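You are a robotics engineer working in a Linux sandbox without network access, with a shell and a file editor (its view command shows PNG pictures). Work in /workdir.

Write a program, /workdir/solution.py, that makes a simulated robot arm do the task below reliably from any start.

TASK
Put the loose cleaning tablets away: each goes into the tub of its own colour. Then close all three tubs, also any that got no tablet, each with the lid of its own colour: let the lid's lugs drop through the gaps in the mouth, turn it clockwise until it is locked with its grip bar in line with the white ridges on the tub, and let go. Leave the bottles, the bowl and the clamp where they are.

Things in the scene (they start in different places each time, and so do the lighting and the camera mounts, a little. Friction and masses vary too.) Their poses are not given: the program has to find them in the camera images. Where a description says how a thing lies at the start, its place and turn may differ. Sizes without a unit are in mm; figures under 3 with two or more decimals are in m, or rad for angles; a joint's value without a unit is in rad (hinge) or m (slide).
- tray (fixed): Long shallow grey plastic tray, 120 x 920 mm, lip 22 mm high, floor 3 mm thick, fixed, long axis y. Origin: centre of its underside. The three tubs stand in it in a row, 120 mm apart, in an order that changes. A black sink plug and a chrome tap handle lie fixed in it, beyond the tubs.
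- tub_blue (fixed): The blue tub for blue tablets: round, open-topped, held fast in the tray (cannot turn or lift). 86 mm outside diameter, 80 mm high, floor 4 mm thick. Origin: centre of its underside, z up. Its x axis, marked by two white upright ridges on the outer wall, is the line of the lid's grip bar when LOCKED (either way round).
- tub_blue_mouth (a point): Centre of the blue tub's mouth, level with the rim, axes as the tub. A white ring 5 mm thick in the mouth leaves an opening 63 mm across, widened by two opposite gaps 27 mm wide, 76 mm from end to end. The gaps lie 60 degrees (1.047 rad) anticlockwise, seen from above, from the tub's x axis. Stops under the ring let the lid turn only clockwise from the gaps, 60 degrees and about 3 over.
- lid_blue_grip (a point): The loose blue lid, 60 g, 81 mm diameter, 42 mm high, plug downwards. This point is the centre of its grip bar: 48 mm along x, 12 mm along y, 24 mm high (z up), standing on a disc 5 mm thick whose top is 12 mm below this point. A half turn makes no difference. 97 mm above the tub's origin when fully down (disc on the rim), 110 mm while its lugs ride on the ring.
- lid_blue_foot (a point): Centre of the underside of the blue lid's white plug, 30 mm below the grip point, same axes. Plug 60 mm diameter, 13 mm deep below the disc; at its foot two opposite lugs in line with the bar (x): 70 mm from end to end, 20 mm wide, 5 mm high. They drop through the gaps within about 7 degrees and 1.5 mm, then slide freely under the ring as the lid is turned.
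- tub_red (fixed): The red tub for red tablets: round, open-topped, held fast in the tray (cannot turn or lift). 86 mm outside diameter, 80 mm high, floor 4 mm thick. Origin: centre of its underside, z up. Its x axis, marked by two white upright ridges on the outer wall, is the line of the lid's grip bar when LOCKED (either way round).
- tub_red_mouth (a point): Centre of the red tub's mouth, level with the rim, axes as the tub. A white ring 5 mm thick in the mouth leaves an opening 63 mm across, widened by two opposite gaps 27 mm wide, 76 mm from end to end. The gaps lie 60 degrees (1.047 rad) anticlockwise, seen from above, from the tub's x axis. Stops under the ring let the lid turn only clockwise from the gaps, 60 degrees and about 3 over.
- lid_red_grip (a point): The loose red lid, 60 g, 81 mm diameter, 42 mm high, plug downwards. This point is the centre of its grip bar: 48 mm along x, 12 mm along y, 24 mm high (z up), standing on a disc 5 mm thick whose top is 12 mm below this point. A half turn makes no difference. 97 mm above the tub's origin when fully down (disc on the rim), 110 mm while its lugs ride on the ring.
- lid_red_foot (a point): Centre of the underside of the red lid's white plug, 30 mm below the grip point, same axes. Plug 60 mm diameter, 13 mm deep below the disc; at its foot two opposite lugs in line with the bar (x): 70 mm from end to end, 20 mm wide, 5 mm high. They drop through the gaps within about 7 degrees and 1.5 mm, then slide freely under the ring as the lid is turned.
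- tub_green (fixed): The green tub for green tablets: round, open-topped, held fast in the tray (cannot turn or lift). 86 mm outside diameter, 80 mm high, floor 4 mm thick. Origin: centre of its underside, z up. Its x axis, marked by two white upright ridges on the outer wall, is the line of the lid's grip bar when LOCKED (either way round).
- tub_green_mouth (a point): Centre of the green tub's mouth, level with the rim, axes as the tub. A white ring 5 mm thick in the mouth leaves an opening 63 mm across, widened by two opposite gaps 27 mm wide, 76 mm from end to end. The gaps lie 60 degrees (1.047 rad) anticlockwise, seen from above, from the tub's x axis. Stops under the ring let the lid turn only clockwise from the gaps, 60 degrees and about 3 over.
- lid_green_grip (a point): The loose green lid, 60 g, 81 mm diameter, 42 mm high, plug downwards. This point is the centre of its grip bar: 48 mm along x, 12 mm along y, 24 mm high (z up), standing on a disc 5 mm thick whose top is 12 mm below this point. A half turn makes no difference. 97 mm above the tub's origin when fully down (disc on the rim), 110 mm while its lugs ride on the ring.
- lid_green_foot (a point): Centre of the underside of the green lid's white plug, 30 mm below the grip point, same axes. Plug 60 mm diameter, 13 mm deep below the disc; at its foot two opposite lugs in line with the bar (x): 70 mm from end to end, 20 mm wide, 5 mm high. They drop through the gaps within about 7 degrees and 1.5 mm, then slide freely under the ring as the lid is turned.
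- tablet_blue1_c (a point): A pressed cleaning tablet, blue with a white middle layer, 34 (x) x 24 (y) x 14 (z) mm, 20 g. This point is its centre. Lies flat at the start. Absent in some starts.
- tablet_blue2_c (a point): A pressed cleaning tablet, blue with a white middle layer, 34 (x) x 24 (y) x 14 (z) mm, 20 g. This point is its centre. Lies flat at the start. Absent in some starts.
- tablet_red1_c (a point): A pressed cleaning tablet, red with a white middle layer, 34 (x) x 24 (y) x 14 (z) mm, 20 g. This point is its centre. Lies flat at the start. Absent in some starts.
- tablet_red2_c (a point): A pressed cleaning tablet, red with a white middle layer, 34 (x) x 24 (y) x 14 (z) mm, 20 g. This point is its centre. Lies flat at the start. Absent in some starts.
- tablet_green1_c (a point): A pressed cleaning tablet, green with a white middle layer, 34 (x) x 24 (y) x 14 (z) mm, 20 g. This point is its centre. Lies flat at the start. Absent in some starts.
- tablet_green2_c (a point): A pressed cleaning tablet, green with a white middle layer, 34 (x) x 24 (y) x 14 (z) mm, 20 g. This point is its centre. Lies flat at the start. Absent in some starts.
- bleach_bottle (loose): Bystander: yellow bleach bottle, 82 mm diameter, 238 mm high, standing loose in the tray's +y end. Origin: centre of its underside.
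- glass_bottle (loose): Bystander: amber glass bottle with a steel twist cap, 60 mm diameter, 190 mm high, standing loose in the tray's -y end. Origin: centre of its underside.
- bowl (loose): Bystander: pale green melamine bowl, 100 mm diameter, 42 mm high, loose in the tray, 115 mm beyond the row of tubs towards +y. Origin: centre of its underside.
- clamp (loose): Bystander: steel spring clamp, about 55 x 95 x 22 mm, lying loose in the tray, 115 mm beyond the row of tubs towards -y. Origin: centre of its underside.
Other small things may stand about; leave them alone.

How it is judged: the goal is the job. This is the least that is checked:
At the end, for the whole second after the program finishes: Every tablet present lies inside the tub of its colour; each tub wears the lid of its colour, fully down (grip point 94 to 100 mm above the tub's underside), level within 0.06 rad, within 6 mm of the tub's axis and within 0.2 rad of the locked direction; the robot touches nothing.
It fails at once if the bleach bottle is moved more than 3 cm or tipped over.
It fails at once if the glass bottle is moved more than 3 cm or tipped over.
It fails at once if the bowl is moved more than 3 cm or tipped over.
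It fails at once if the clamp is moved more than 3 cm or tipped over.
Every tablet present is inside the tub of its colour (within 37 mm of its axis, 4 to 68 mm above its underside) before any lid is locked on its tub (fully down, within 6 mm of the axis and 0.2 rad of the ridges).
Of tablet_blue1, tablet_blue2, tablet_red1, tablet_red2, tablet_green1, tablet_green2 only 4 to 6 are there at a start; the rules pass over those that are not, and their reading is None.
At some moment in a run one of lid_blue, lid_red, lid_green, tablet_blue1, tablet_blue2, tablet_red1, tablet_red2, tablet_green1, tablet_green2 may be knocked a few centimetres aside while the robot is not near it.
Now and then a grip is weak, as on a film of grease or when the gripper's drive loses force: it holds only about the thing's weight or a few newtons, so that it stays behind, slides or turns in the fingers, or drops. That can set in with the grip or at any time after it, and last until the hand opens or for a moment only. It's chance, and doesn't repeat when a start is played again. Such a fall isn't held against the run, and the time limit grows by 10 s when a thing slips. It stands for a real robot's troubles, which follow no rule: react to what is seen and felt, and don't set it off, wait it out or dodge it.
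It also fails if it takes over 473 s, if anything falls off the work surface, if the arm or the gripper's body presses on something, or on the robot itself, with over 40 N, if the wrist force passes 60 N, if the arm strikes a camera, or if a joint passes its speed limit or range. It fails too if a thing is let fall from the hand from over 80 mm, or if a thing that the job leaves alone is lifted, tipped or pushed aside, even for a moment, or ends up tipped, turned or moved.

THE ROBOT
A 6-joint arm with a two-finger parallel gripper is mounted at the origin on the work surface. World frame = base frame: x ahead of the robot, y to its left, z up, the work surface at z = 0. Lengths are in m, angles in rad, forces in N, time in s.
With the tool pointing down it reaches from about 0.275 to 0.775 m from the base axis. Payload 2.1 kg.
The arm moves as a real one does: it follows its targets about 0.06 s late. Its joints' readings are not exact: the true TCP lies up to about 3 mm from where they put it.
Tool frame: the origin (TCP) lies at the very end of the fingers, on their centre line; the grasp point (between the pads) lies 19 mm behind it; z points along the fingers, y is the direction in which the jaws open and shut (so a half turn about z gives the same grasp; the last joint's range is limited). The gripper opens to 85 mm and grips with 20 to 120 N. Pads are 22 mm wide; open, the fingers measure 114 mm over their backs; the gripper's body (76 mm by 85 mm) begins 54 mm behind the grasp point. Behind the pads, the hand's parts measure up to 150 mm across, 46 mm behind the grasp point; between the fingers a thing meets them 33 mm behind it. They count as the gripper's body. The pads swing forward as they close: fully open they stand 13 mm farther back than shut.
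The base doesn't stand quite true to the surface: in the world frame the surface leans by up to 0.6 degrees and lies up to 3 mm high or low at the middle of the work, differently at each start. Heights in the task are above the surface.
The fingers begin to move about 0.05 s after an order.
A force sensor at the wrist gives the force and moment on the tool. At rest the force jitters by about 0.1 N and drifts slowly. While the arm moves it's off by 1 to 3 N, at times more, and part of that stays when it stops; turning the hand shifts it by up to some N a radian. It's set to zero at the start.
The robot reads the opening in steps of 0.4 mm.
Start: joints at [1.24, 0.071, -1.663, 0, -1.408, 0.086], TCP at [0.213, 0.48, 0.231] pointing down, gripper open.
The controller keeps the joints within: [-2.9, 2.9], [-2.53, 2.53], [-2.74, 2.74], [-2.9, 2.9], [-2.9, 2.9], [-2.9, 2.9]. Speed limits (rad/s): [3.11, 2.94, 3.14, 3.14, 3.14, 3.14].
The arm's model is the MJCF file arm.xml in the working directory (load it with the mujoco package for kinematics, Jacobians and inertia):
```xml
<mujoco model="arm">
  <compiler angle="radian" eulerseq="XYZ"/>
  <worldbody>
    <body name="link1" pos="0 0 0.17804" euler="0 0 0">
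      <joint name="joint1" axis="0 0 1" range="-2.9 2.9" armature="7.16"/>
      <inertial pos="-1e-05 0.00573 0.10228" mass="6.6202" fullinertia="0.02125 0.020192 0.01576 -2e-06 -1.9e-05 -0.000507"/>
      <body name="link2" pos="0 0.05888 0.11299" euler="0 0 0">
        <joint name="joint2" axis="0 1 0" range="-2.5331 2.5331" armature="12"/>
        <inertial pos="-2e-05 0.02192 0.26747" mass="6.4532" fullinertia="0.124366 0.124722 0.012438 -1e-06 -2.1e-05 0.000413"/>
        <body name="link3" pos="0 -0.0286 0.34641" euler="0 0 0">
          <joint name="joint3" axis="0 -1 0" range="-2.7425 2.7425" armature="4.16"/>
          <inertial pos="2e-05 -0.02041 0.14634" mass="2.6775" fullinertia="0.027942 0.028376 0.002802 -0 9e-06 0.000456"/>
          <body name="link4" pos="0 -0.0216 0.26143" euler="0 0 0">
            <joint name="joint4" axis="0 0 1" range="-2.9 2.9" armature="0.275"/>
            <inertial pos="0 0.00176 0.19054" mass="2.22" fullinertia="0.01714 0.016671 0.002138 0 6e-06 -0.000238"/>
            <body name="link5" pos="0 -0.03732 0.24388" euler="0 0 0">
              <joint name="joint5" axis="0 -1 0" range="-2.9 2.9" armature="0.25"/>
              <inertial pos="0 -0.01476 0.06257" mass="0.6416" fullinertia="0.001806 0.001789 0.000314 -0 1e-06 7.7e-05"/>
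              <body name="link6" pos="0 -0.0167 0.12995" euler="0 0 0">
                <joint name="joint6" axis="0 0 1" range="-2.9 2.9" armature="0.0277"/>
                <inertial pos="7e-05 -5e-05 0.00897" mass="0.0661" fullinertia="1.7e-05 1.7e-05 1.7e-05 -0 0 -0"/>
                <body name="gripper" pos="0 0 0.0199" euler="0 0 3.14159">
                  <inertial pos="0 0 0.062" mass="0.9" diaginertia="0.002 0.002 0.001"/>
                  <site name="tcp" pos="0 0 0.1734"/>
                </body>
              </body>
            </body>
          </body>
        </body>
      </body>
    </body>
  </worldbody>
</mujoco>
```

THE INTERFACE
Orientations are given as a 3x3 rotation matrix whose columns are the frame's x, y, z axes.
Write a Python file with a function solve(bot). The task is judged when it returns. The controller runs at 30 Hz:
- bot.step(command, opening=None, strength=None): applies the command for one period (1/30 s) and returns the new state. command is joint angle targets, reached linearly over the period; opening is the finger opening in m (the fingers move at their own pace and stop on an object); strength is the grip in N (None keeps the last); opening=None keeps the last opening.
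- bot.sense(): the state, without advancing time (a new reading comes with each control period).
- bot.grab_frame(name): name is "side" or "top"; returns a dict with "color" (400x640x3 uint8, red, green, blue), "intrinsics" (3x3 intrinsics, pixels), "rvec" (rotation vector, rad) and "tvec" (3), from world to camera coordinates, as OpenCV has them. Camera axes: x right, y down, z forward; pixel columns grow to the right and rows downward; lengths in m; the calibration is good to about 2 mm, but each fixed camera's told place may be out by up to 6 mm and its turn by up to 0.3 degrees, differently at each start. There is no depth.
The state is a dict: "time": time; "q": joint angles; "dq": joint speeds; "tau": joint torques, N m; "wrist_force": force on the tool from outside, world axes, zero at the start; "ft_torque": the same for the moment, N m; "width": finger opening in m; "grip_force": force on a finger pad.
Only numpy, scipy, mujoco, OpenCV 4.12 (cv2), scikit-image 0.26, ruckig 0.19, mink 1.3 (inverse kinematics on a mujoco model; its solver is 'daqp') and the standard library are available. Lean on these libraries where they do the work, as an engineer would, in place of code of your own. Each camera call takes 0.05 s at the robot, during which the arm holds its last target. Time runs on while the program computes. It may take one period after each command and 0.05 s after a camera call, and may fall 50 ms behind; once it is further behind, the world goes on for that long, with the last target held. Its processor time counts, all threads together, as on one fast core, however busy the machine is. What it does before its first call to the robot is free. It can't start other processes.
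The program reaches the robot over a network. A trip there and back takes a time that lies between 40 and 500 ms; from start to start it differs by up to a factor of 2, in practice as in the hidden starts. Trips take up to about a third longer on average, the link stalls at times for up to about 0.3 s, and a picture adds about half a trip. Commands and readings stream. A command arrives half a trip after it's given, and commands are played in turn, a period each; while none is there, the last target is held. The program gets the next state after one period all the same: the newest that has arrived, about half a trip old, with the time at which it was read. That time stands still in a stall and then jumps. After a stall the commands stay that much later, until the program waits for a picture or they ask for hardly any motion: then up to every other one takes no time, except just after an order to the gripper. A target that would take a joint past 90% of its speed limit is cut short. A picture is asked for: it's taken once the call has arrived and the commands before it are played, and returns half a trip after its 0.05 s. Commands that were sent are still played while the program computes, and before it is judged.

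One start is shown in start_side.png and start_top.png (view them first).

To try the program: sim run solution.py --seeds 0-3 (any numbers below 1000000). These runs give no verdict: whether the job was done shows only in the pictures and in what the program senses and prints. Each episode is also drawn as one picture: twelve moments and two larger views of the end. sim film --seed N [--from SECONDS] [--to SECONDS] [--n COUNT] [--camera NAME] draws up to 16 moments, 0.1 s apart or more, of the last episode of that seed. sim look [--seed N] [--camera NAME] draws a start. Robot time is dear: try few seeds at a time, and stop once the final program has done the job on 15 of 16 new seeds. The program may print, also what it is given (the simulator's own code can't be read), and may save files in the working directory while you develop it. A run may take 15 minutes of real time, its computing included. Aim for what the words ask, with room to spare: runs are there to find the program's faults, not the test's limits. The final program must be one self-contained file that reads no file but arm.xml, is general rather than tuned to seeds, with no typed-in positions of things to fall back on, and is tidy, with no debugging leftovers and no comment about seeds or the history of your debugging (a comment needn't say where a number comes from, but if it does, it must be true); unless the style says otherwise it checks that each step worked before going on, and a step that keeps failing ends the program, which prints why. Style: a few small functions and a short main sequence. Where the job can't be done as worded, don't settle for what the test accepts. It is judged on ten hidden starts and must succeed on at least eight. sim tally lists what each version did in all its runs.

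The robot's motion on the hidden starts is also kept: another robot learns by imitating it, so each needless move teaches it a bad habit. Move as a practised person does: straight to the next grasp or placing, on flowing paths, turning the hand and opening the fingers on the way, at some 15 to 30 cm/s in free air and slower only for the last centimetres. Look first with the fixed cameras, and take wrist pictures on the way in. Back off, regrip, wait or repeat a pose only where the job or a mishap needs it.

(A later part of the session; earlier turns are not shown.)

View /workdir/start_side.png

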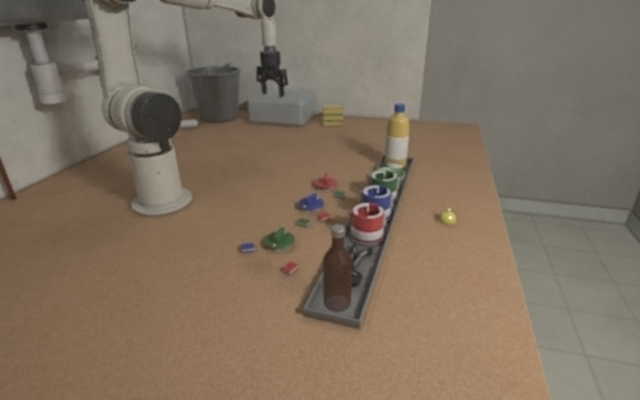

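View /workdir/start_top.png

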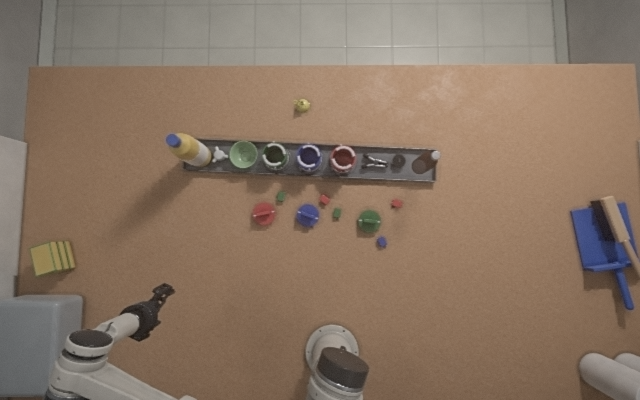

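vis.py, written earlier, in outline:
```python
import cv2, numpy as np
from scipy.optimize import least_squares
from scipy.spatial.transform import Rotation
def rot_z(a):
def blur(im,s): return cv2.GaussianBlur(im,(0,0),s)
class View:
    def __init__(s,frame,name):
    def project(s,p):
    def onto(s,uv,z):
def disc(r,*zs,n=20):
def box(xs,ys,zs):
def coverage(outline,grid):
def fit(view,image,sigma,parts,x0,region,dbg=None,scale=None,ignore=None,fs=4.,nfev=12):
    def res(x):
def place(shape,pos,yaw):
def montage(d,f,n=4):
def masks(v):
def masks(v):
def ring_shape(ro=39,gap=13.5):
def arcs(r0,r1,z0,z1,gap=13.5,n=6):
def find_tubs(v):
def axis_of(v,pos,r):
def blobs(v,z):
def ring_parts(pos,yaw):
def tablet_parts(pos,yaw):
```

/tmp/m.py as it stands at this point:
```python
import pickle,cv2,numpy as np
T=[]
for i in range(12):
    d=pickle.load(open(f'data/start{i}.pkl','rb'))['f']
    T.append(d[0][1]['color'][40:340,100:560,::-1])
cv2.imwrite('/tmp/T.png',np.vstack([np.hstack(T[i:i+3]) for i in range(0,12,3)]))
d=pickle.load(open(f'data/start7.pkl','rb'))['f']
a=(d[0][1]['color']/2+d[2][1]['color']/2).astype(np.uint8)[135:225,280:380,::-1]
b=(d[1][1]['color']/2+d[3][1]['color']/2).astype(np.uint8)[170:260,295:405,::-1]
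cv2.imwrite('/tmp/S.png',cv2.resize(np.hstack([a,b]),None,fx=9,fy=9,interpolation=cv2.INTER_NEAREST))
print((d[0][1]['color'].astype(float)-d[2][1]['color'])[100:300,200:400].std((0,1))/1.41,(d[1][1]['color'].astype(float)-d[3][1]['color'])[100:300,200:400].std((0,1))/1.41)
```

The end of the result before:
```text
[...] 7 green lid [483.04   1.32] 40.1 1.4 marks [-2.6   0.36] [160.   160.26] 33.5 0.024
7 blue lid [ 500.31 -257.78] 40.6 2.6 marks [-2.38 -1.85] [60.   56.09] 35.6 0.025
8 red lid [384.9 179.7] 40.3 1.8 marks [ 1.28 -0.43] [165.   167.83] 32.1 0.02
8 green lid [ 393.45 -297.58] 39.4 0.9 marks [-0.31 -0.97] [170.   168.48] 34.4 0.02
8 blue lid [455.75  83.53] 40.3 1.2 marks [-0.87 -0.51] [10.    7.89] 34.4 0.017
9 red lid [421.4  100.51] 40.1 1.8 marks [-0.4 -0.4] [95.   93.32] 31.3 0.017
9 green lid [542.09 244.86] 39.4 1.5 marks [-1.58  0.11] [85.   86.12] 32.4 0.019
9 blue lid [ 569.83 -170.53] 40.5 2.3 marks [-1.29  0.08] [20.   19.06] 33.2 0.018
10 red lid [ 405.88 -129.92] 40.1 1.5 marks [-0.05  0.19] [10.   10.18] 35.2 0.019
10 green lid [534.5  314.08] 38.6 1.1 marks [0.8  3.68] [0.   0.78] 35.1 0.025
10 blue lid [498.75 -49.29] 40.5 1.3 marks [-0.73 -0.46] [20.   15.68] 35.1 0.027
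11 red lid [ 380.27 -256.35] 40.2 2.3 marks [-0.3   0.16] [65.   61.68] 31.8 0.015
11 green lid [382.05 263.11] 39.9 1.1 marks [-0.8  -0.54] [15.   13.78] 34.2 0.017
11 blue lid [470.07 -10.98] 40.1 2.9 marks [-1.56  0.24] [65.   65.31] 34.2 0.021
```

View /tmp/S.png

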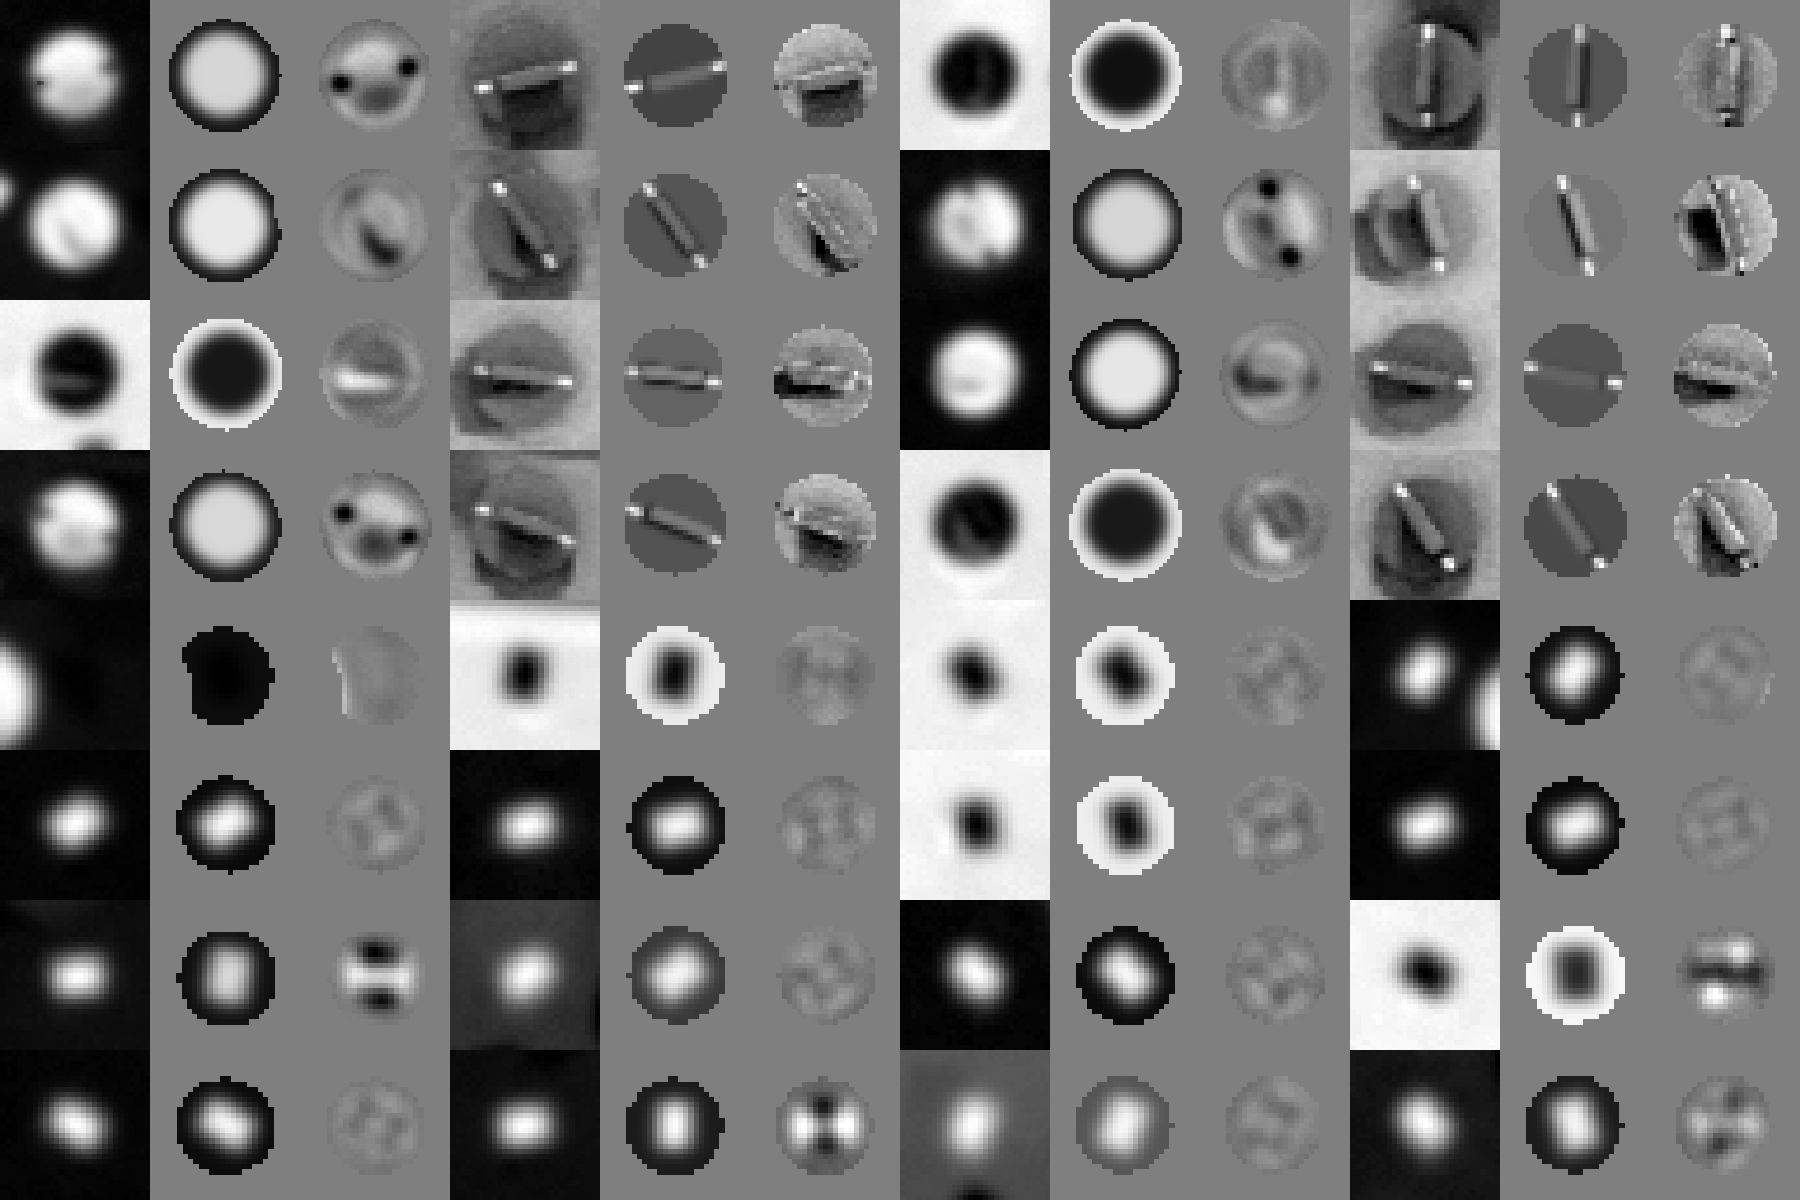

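```bash
cd /workdir; cat > mot.py <<'E'
import mujoco, mink, numpy as np
from vis import rot_z
DT=1/30
class Arm:
    def __init__(s,bot):
        s.bot=bot; s.model=mujoco.MjModel.from_xml_path('arm.xml')
        s.cfg=mink.Configuration(s.model); s.data=mujoco.MjData(s.model)
        s.task=mink.FrameTask('tcp','site',1.,.3)
        s.state=bot.sense(); s.q=np.array(s.state['q']); s.cfg.update(s.q)
        s.pose=s.fk(s.q); s.log=[]; s.tag=''
    def fk(s,q):
        s.data.qpos[:]=q; mujoco.mj_kinematics(s.model,s.data)
        R=s.data.site_xmat[0]
        return np.r_[s.data.site_xpos[0],np.arctan2(R[3],R[0])]
    def step(s,pose,opening=None,strength=None):
        R=rot_z(pose[3])@np.diag([1.,-1,-1])
        s.task.set_target(mink.SE3.from_rotation_and_translation(mink.SO3.from_matrix(R),pose[:3]))
        for _ in range(2):
            s.cfg.integrate_inplace(mink.solve_ik(s.cfg,[s.task],1.,'daqp',1e-8,limits=[]),1.)
        s.pose=np.array(pose); s.q=s.cfg.q
        s.state=s.bot.step(s.q,opening,strength)
        st=s.state
        s.log.append((s.tag,st['time'],s.pose.copy(),s.fk(st['q']),st['wrist_force'],st['ft_torque'],st['width'],st['grip_force'],st['tau']))
        return st
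    def path(s,legs):
        P=[s.pose];T=[0]
        for p,v in legs:
            p=np.array(p,float);d=p-P[-1]
            T.append(T[-1]+max(np.linalg.norm(d[:3])/v,abs(d[3])/1.6,1e-3));P.append(p)
        w=np.hanning(15)[1:-1]; w/=w.sum()
        t=np.arange(-len(w)+2,T[-1]/DT+len(w))*DT
        return np.array([np.convolve(np.interp(t,T,c),w,'valid') for c in np.array(P).T]).T
    def move(s,legs,opening=None):
        for p in s.path(legs): s.step(p,opening)
    def wait(s,n,opening=None,strength=None):
        for _ in range(n): s.step(s.pose,opening,strength)
    def touch(s,depth,v=.004,f=3):
        F0=np.mean([l[4] for l in s.log[-3:]],0)
        for p in s.path([(s.pose-[0,0,depth,0],v)]):
            st=s.step(p)
            if st['wrist_force'][2]-F0[2]>f: return s.fk(st['q'])[2]
    def yaw_for(s,xy,yaw,extra=0):
        q6=s.q[5]+np.arctan2(xy[1],xy[0])-np.arctan2(s.pose[1],s.pose[0])
        c=s.pose[3]+(yaw-s.pose[3]+np.pi/2)%np.pi-np.pi/2+np.pi*np.array([0,-1,1])
        c=[y for y in c if -2.7<q6-(y-s.pose[3])<2.7-extra]
        return min(c,key=lambda y:abs(y-s.pose[3]))
E
cat >> vis.py <<'E'
def survey(v):
    tubs={}
    for c,p in find_tubs(v).items():
        a,_,l=axis_of(v,p,.035); yaw=np.angle(-(l*np.exp(2j*a)).sum())/2
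        x,e,col=fit(v,v.luma,.6,lambda x:place([(1,disc(43,0)),(2,disc(38.2,0)),(4,box((-38.7,38.7),(-14.4,14.4),(0,))),(3,disc(30.2,0))],[x[0],x[1],.083],x[2]),[*p[:2],yaw],disc(43,0)+p,fs=10)
        tubs[c]=np.r_[x[:2],.083,x[2]]
    x0=min(p[0] for p in tubs.values())
    B=[b for b in blobs(v,.016) if b[1][0]<x0-.06]; lids={};tabs=[]
    for c,p,a,m in B:
        ig=cv2.dilate(sum(b[3] for b in B if b[3] is not m).astype(np.uint8),np.ones((5,5)))>0
        if a>150:
            p=v.onto(v.project(p),.018)
            an,l,_=axis_of(v,p,.032); yaw=an[l.argmax()]
            y,e2,col=fit(v,v.luma,.6,lambda x:place([(1,box((26,38),(-2,2),(0,))),(4,box((-38,-26),(-2,2),(0,))),(2,box((-24,24),(-6,6),(0,24))),(3,box((-24,24),(-6,6),(24,)))],[x[0],x[1],.018],x[2]),[*p[:2],yaw],disc(39,0)+p,fs=10)
            lids[c]=np.r_[p,y[2]]
        else:
            x=min((fit(v,v.tint,1.65,lambda x:tablet_parts([x[0],x[1],.014],x[2]),[*p[:2],y0],disc(34,0)+p,None,[MM,MM,.1],ignore=ig) for y0 in (0,1,2)),key=lambda r:r[1])[0]
            tabs.append((c,np.r_[x[:2],.014,x[2]]))
    return tubs,lids,tabs
E
cat > exp1.py <<'E'
import sys; sys.path.insert(0,'/workdir')
from vis import *; from mot import *
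import pickle
def solve(bot):
    arm=Arm(bot); pics=[]
    def pic(n,tag):
        f=bot.grab_frame(n); st=bot.sense(); pics.append((n,tag,f,arm.pose.copy(),arm.fk(st['q']),st['width'],st['time'])); return View(f,n)
    try:
        tubs,lids,tabs=survey(pic('top','start')); pic('side','start'); print(tubs,lids,tabs)
        for c,t in sorted(tabs,key=lambda t:-t[1][1])[:3]:
            y=arm.yaw_for(t,t[3]); at=lambda z:np.r_[t[:2],z,y]
            arm.tag='go'; arm.move([(np.r_[arm.pose[:2],max(arm.pose[2],.12),arm.pose[3]],.2),(at(.09),.25),(at(.03),.15)],.05)
            arm.wait(3); pic('side','hover'); pic('top','hover')
            arm.move([(at(.009),.05)]); arm.wait(15); arm.tag='touch'
            z=arm.touch(.02); arm.wait(20); print('touch',z,arm.pose[2],arm.state['wrist_force'],arm.state['ft_torque'])
            arm.tag='grip'; arm.move([(at(z+.004),.03)]); pic('side','low')
            arm.wait(10,0,30); pic('side','closed'); print(arm.bot.sense()['width'])
            u=tubs[c]; y2=arm.yaw_for(u,u[3]+np.pi/2); arm.tag='carry'
            arm.move([(at(.11),.2),(np.r_[u[:2],.115,y2],.25),(np.r_[u[:2],z+.095,y2],.1)]); arm.wait(3); pic('side','over')
            arm.tag='in'; print('in',arm.touch(.02,.008)); arm.wait(8,.032); pic('side','release')
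        c='red'; t=lids[c]; y=arm.yaw_for(t,t[3]); at=lambda z:np.r_[t[:2],z,y]
        arm.tag='go'; arm.move([(np.r_[arm.pose[:2],.12,arm.pose[3]],.2),(at(.11),.25),(at(z+.024),.1)],.045)
        pic('side','lidlow'); arm.tag='grip'; arm.wait(15,0,40); pic('side','lidclosed')
        u=tubs[c]; y2=arm.yaw_for(u,u[3],1.1); arm.tag='carry'
        arm.move([(at(.13),.2),(np.r_[u[:2],.13,y2],.25),(np.r_[u[:2],z+.024+.083+.002,y2],.1)]); arm.wait(10); pic('side','lidover'); pic('top','lidover'); arm.wait(5)
        arm.tag='lidin'; print('in',arm.touch(.016,.004)); arm.wait(30); pic('side','lidtouch')
    finally:
        pickle.dump((pics,arm.log,tubs,lids,tabs),open('data/exp1.pkl','wb'))
E
sim run exp1.py --seeds 1
```

```text
seed 1: stopped at 20.99 s: the force at the wrist passed 60 N (20.99 s, 0.24 s of it while the program computed)
  peaks (forces smoothed over 0.04 s; joint_speed as a share of its limit): {'wrist_N': 62.95, 'joint_speed': 0.3}
  printed:
    {'red': array([0.6580106 , 0.10016199, 0.083     , 1.14137838]), 'green': array([ 0.66424047, -0.01915173,  0.083     ,  1.02439193]), 'blue': array([ 0.67068997, -0.13822703,  0.083     ,  0.97796744])} {'red': array([ 0.51082195, -0.21411964,  0.018     ,  0.27619038]), 'green': array([0.48876431, 0.0991293 , 0.018     , 1.44160355]), 'blue': array([0.36824224, 0.30124449, 0.018     , 1.36361925])} [('red', array([ 0.44592582, -0.04437957,  0.014     ,  1.78813541])), ('green', array([ 0.40428882, -0.1523008 ,  0.014     ,  0.22184735])), ('blue', array([0.4974045 , 0.31653631, 0.014     , 1.89833011])), ('blue', array([0.41193742, 0.08316597, 0.014     , 1.66152161]))]
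    touch -0.0017628038837084192 -0.003799999999999999 [-3.33319025 -1.57473179 22.39847446] [-0.579533    1.29792834  0.00754653]
    0.023232
    in 0.07640254386706649
seed 1 drawn, picture: /workdir/pics/film_13_1.png
1 run
```

```bash
cd /workdir; ls data; cat > show.py <<'E'
import pickle,sys,numpy as np,cv2
from vis import *
np.set_printoptions(precision=2,suppress=True,linewidth=200)
pics,log,*_=pickle.load(open(sys.argv[1],'rb'))
for i,l in enumerate(log):
    if l[0] in sys.argv[2:] and i%3==0: print(l[0],round(l[1],2),l[2][:3]*1e3,l[3][:3]*1e3,l[4],l[5],round(l[6]*1e3,1),round(l[7],1))
o=[]
for n,tag,f,pose,fk,w,t in pics:
    v=View(f,n); u=v.project(pose[:3]).astype(int); u0=u-[35,42]
    im=cv2.resize(v.rgb[u0[1]:u0[1]+70,u0[0]:u0[0]+70,::-1],None,fx=6,fy=6,interpolation=cv2.INTER_CUBIC)
    c=((v.project(fk[:3])-u0+.5)*6).astype(int); cv2.drawMarker(im,tuple(c.tolist()),(0,255,255),0,8)
    cv2.putText(im,tag,(5,15),0,.6,(255,255,255)); o.append(im)
montage(o[2:],'/tmp/S.png')
E
python show.py data/exp1.pkl touch in grip
```

View /workdir/pics/film_13_1.png

```text
exp1.pkl
start0.pkl
start1.pkl
start10.pkl
start11.pkl
start2.pkl
start3.pkl
start4.pkl
start5.pkl
start6.pkl
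start7.pkl
start8.pkl
start9.pkl
touch 6.37 [497.4  316.54   8.99] [497.33 316.5    8.81] [-0.05  0.33 -0.08] [ 0.01 -0.    0.01] 50.0 0.0
touch 6.45 [497.4  316.54   8.92] [497.33 316.5    8.81] [0.03 0.46 0.04] [ 0.01 -0.   -0.01] 50.0 0.0
touch 6.59 [497.4  316.54   8.69] [497.33 316.5    8.82] [ 0.14  0.56 -0.03] [0.   0.01 0.01] 50.0 0.0
touch 6.68 [497.4  316.54   8.33] [497.33 316.5    8.81] [-0.01  0.52 -0.17] [ 0.01 -0.    0.01] 50.0 0.0
touch 6.74 [497.4  316.54   7.93] [497.33 316.5    8.81] [0.03 0.58 0.12] [ 0.   -0.    0.01] 50.0 0.0
touch 6.88 [497.4  316.54   7.53] [497.33 316.5    8.81] [-0.07  0.75  0.08] [ 0.   -0.   -0.01] 50.0 0.0
touch 6.97 [497.4  316.54   7.13] [497.4  316.53   8.82] [0.17 0.55 0.41] [ 0.    0.   -0.01] 50.0 0.0
touch 7.07 [497.4  316.54   6.73] [497.53 316.61   8.82] [0.27 0.57 0.04] [ 0.  0. -0.] 50.0 0.0
touch 7.17 [497.4  316.54   6.33] [497.61 316.67   8.74] [0.2  0.6  0.03] [ 0.01  0.   -0.  ] 50.0 0.0
touch 7.29 [497.4  316.54   5.93] [497.64 316.69   8.43] [0.19 0.16 0.2 ] [ 0.01 -0.   -0.01] 50.0 0.0
touch 7.36 [497.4  316.54   5.53] [497.58 316.64   8.01] [-0.22  0.27  0.41] [ 0. -0. -0.] 50.0 0.0
touch 7.47 [497.4  316.54   5.13] [497.47 316.57   7.32] [0.23 0.26 0.5 ] [-0.01  0.    0.  ] 50.0 0.0
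touch 7.57 [497.4  316.54   4.73] [497.44 316.54   6.83] [-0.22  0.47  0.06] [ 0.01 -0.   -0.  ] 50.0 0.0
touch 7.67 [497.4  316.54   4.33] [497.43 316.53   6.37] [0.28 0.33 0.14] [-0.  0. -0.] 50.0 0.0
touch 7.78 [497.4  316.54   3.93] [497.42 316.53   5.92] [0.21 0.16 0.21] [ 0.01  0.   -0.  ] 50.0 0.0
touch 7.88 [497.4  316.54   3.53] [497.42 316.53   5.52] [0.3  0.41 0.23] [ 0.   -0.   -0.01] 50.0 0.0
touch 7.97 [497.4  316.54   3.13] [497.42 316.53   5.14] [0.59 0.37 0.23] [ 0.01 -0.01 -0.  ] 50.0 0.0
touch 8.08 [497.4  316.54   2.73] [497.42 316.53   4.71] [0.4  0.34 0.51] [-0.   -0.01 -0.  ] 50.0 0.0
touch 8.16 [497.4  316.54   2.33] [497.42 316.52   4.41] [0.69 0.68 0.16] [-0.   -0.   -0.01] 50.0 0.0
touch 8.27 [497.4  316.54   1.93] [497.42 316.52   3.97] [ 0.22  0.47 -0.07] [ 0.01 -0.   -0.  ] 50.0 0.0
touch 8.39 [497.4  316.54   1.53] [497.42 316.53   3.47] [0.39 0.27 0.34] [-0.   -0.   -0.01] 50.0 0.0
touch 8.49 [497.4  316.54   1.13] [497.41 316.52   3.07] [0.54 0.61 0.04] [ 0.    0.   -0.01] 50.0 0.0
touch 8.59 [497.4  316.54   0.73] [497.42 316.52   2.67] [0.3  0.54 0.18] [ 0.01 -0.   -0.01] 50.0 0.0
touch 8.69 [497.4  316.54   0.33] [497.42 316.53   2.27] [0.13 0.39 0.12] [ 0.01 -0.01 -0.01] 50.0 0.0
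touch 8.78 [497.4  316.54  -0.07] [497.42 316.53   1.91] [0.16 0.6  0.05] [ 0.   -0.   -0.01] 50.0 0.0
touch 8.88 [497.4  316.54  -0.47] [497.42 316.52   1.53] [0.14 0.43 0.35] [0.01 0.   0.  ] 50.0 0.0
touch 8.99 [497.4  316.54  -0.87] [497.42 316.52   1.07] [0.19 0.7  0.05] [ 0.   -0.    0.01] 50.0 0.0
touch 9.08 [497.4  316.54  -1.27] [497.42 316.53   0.7 ] [0.26 0.42 0.08] [ 0.   -0.   -0.01] 50.0 0.0
touch 9.18 [497.4  316.54  -1.67] [497.42 316.53   0.33] [0.48 0.32 0.21] [ 0.  0. -0.] 50.0 0.0
touch 9.22 [497.4  316.54  -2.07] [497.41 316.52   0.13] [0.57 0.54 0.26] [ 0.   -0.01 -0.01] 50.0 0.0
touch 9.38 [497.4  316.54  -2.47] [497.42 316.52  -0.47] [ 0.07 -0.03  0.29] [ 0.  0. -0.] 50.0 0.0
touch 9.49 [497.4  316.54  -2.87] [497.42 316.52  -0.93] [ 0.23  0.71 -0.01] [-0.01 -0.   -0.01] 50.0 0.0
touch 9.57 [497.4  316.54  -3.27] [497.42 316.52  -1.26] [0.34 0.65 0.46] [ 0.01 -0.   -0.  ] 50.0 0.0
touch 9.68 [497.4  316.54  -3.67] [497.42 316.52  -1.69] [0.2  0.52 1.3 ] [-0.01  0.05 -0.  ] 50.0 0.6
touch 9.78 [497.4  316.54  -3.8 ] [497.43 316.53  -1.82] [-0.59  0.32  6.52] [-0.11  0.31 -0.  ] 50.0 3.0
touch 9.87 [497.4  316.54  -3.8 ] [497.45 316.55  -1.89] [-1.15 -0.36  9.76] [-0.22  0.54  0.01] 50.0 4.8
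touch 9.94 [497.4  316.54  -3.8 ] [497.47 316.55  -1.97] [-1.85 -0.35 12.81] [-0.3   0.71  0.01] 50.0 6.3
touch 10.07 [497.4  316.54  -3.8 ] [497.49 316.56  -2.09] [-2.59 -0.79 17.57] [-0.44  1.01  0.  ] 50.0 8.8
touch 10.14 [497.4  316.54  -3.8 ] [497.5  316.57  -2.16] [-3.1  -1.47 20.8 ] [-0.53  1.2   0.01] 50.0 10.2
touch 10.24 [497.4  316.54  -3.8 ] [497.51 316.58  -2.21] [-3.38 -1.46 22.57] [-0.58  1.3   0.02] 50.0 11.1
touch 10.38 [497.4  316.54  -3.8 ] [497.51 316.58  -2.22] [-3.33 -1.57 22.4 ] [-0.58  1.3   0.01] 50.0 11.1
grip 10.48 [497.4  316.54  -3.67] [497.51 316.58  -2.22] [-3.58 -1.5  22.6 ] [-0.58  1.3   0.01] 50.0 11.1
grip 10.58 [497.4  316.54  -2.77] [497.51 316.58  -2.22] [-3.37 -1.73 22.48] [-0.58  1.3   0.01] 50.0 11.1
grip 10.67 [497.4  316.54  -0.8 ] [497.51 316.58  -2.21] [-3.48 -1.41 22.61] [-0.58  1.3   0.01] 50.0 11.1
grip 10.78 [497.4  316.54   1.19] [497.51 316.58  -2.22] [-3.42 -1.28 22.23] [-0.59  1.29  0.01] 50.0 11.1
grip 10.88 [497.4  316.54   2.1 ] [497.51 316.58  -2.22] [-3.49 -1.45 22.29] [-0.58  1.3   0.02] 50.0 11.1
grip 10.97 [497.4  316.54   2.24] [497.51 316.58  -2.21] [-3.36 -1.6  22.74] [-0.58  1.3   0.01] 50.0 11.1
grip 11.72 [497.4  316.54   2.24] [497.21 316.37   1.91] [0.35 0.25 0.12] [-0.01 -0.   -0.01] 50.0 0.0
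grip 11.83 [497.4  316.54   2.24] [497.3  316.44   2.06] [0.32 0.34 0.02] [-0.    0.   -0.01] 50.0 0.0
grip 11.92 [497.4  316.54   2.24] [497.35 316.48   2.14] [ 0.07  0.44 -0.06] [ 0.    0.   -0.01] 50.0 0.0
in 16.64 [ 670.69 -138.23   93.2 ] [ 670.68 -137.76   93.25] [ 0.58  0.85 -0.02] [ 0.01  0.   -0.01] 23.2 30.5
in 16.71 [ 670.69 -138.23   92.96] [ 670.65 -137.83   93.2 ] [ 0.21  0.91 -0.23] [ 0.01 -0.   -0.01] 23.2 30.5
in 16.85 [ 670.69 -138.23   92.4 ] [ 670.6  -138.05   93.15] [ 0.02  0.84 -0.02] [-0.    0.01 -0.01] 23.2 30.5
in 16.94 [ 670.69 -138.23   91.64] [ 670.57 -138.14   93.13] [0.11 0.8  0.16] [ 0.02 -0.   -0.01] 23.2 30.5
in 17.02 [ 670.69 -138.23   90.84] [ 670.57 -138.18   93.12] [ 0.15  0.87 -0.12] [ 0.01  0.01 -0.  ] 23.2 30.5
in 17.08 [ 670.69 -138.23   90.04] [ 670.57 -138.2    93.1 ] [0.04 0.65 0.09] [ 0.01  0.   -0.01] 23.2 30.5
in 17.23 [ 670.69 -138.23   89.24] [ 670.74 -138.24   92.85] [0.21 0.78 0.15] [ 0.01  0.   -0.01] 23.2 30.5
in 17.33 [ 670.69 -138.23   88.44] [ 670.87 -138.27   92.51] [-0.19  0.82 -0.35] [ 0.01 -0.   -0.01] 23.2 30.5
in 17.45 [ 670.69 -138.23   87.64] [ 671.15 -138.31   91.99] [0.19 1.1  0.33] [ 0.    0.   -0.01] 23.2 30.5
in 17.54 [ 670.69 -138.23   86.84] [ 671.02 -138.29   91.11] [0.17 1.12 0.01] [ 0.02  0.   -0.02] 23.2 30.5
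in 17.63 [ 670.69 -138.23   86.04] [ 670.86 -138.26   90.19] [ 0.2   0.92 -0.22] [ 0.01  0.01 -0.02] 23.2 30.5
in 17.72 [ 670.69 -138.23   85.24] [ 670.8  -138.22   89.45] [ 0.43  1.23 -0.29] [ 0.01  0.   -0.01] 23.2 30.5
in 17.84 [ 670.69 -138.23   84.44] [ 670.75 -138.22   88.42] [ 0.27  1.33 -0.02] [ 0.02  0.01 -0.02] 23.2 30.5
in 17.94 [ 670.69 -138.23   83.64] [ 670.73 -138.21   87.61] [0.42 1.04 0.09] [ 0.01  0.   -0.01] 23.2 30.5
in 18.03 [ 670.69 -138.23   82.84] [ 670.72 -138.21   86.85] [0.2  0.94 0.  ] [ 0.01  0.   -0.01] 23.2 30.5
in 18.15 [ 670.69 -138.23   82.04] [ 670.71 -138.21   85.91] [ 0.36  0.84 -0.22] [ 0.01  0.   -0.01] 23.2 30.5
in 18.22 [ 670.69 -138.23   81.24] [ 670.7  -138.21   85.37] [0.43 0.76 0.36] [ 0.01  0.   -0.01] 23.2 30.5
in 18.33 [ 670.69 -138.23   80.44] [ 670.7  -138.21   84.44] [ 0.55  0.66 -0.19] [ 0.01 -0.   -0.  ] 23.2 30.5
in 18.44 [ 670.69 -138.23   79.64] [ 670.69 -138.21   83.57] [0.16 0.99 0.36] [ 0.02 -0.   -0.  ] 23.2 30.5
in 18.53 [ 670.69 -138.23   78.84] [ 670.69 -138.21   82.83] [0.12 0.87 0.38] [ 0.02 -0.   -0.01] 23.2 30.5
in 18.59 [ 670.69 -138.23   78.04] [ 670.69 -138.21   82.37] [ 0.13  1.02 -0.21] [ 0.01 -0.   -0.01] 23.2 30.5
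in 18.75 [ 670.69 -138.23   77.24] [ 670.69 -138.21   81.1 ] [0.4  0.59 0.18] [ 0.01  0.   -0.02] 23.2 30.5
in 18.83 [ 670.69 -138.23   76.44] [ 670.7  -138.21   80.45] [-0.06  0.92  0.43] [ 0.   -0.   -0.02] 23.2 30.7
in 18.95 [ 670.69 -138.23   75.64] [ 670.8  -138.28   79.65] [ 0.66 -0.28  0.72] [-0.16 -0.01 -0.01] 23.2 31.4
in 19.04 [ 670.69 -138.23   74.84] [ 670.81 -138.37   78.95] [ 0.43 -0.83  1.07] [-0.21 -0.04 -0.01] 23.2 31.6
in 19.13 [ 670.69 -138.23   74.07] [ 670.81 -138.39   78.22] [ 0.62 -1.1   1.64] [-0.26 -0.04 -0.01] 23.2 31.9
in 19.25 [ 670.69 -138.23   73.51] [ 670.83 -138.4    77.31] [ 0.81 -1.68  2.71] [-0.35 -0.05 -0.02] 23.2 32.4
in 19.34 [ 670.69 -138.23   73.27] [ 670.84 -138.41   76.59] [ 0.65 -1.62  2.35] [-0.4  -0.07 -0.02] 23.2 32.6
in 19.42 [ 670.69 -138.23   73.25] [ 670.88 -138.42   76.13] [ 0.37 -1.82  5.47] [-0.36 -0.   -0.01] 23.2 34.4
in 19.52 [ 670.69 -138.23   73.25] [ 671.   -138.44   75.7 ] [-0.68 -2.04  8.28] [-0.26  0.15  0.01] 23.2 36.0
in 19.62 [ 670.69 -138.23   73.25] [ 671.11 -138.45   75.3 ] [-1.49 -1.61 10.77] [-0.16  0.24  0.01] 23.2 37.3
```

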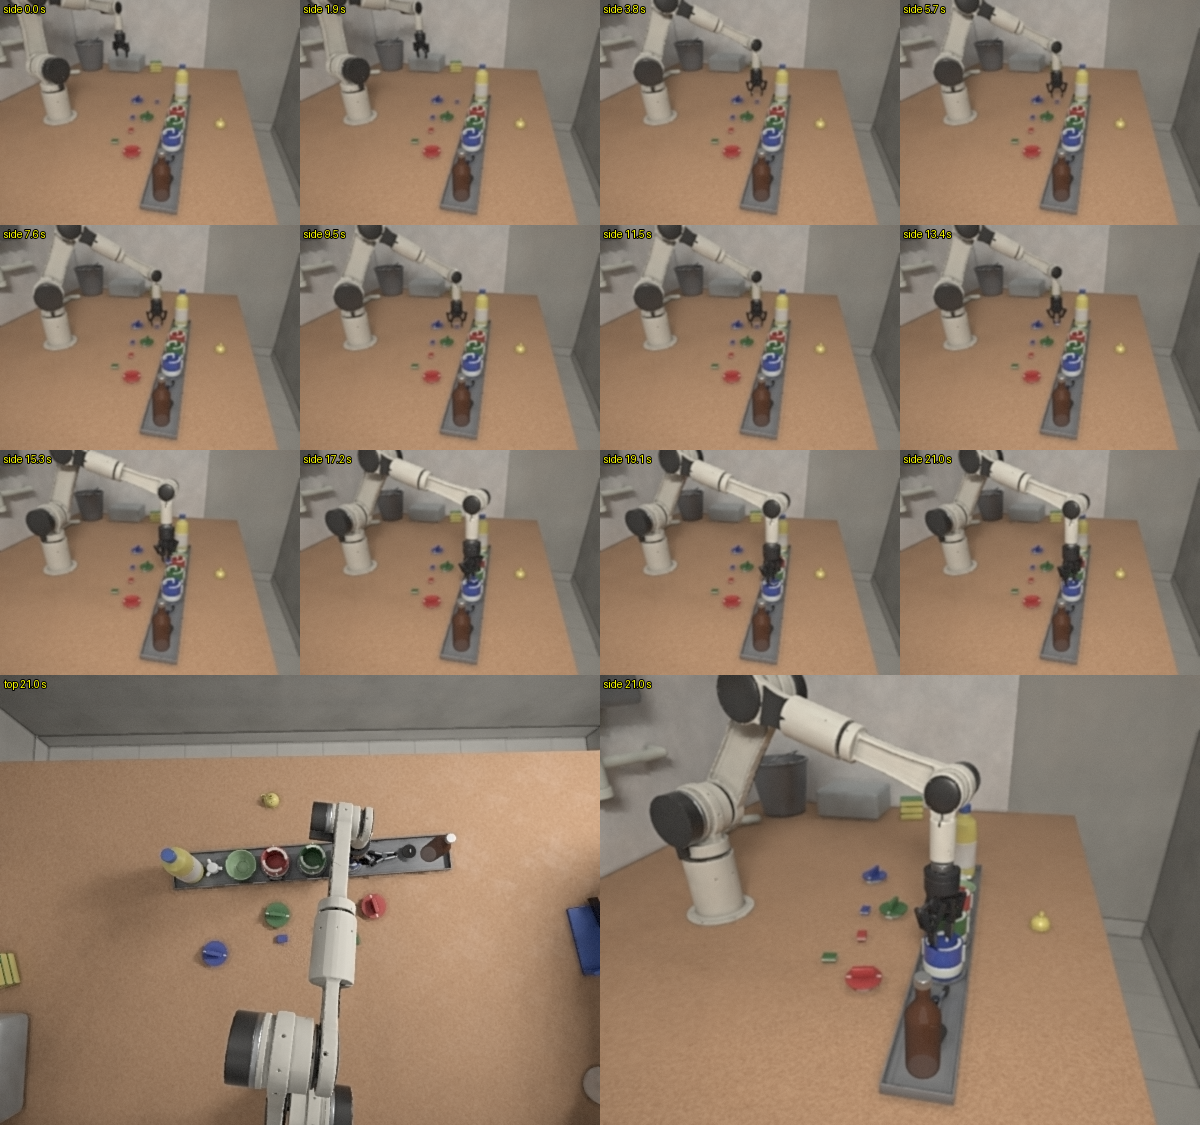

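View /tmp/S.png

```bash
cd /workdir; python -c "
import pickle,cv2
d=pickle.load(open('data/start1.pkl','rb'))['f']
a=d[0][1]['color'][270:350,115:195,::-1];b=d[1][1]['color'][35:115,228:308,::-1]
import numpy as np
cv2.imwrite('/tmp/T.png',cv2.resize((np.hstack([a,b])/255.)**.6*255,None,fx=10,fy=10,interpolation=cv2.INTER_CUBIC))"
```

View /tmp/T.png

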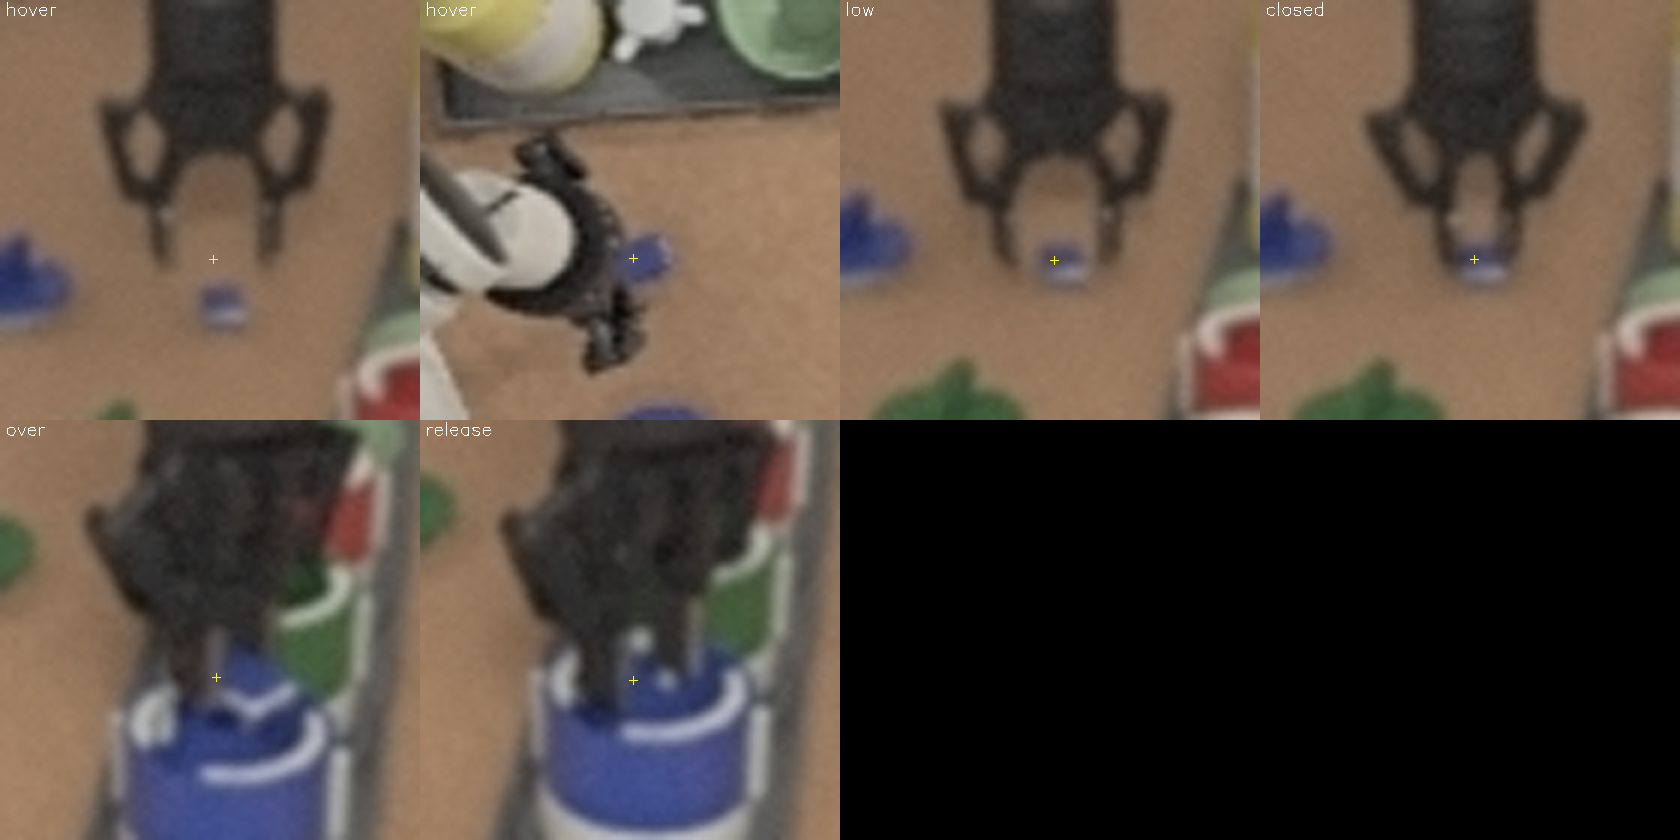

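```text
[ WARN:0@0.025] global loadsave.cpp:1063 imwrite_ Unsupported depth image for selected encoder is fallbacked to CV_8U.
```

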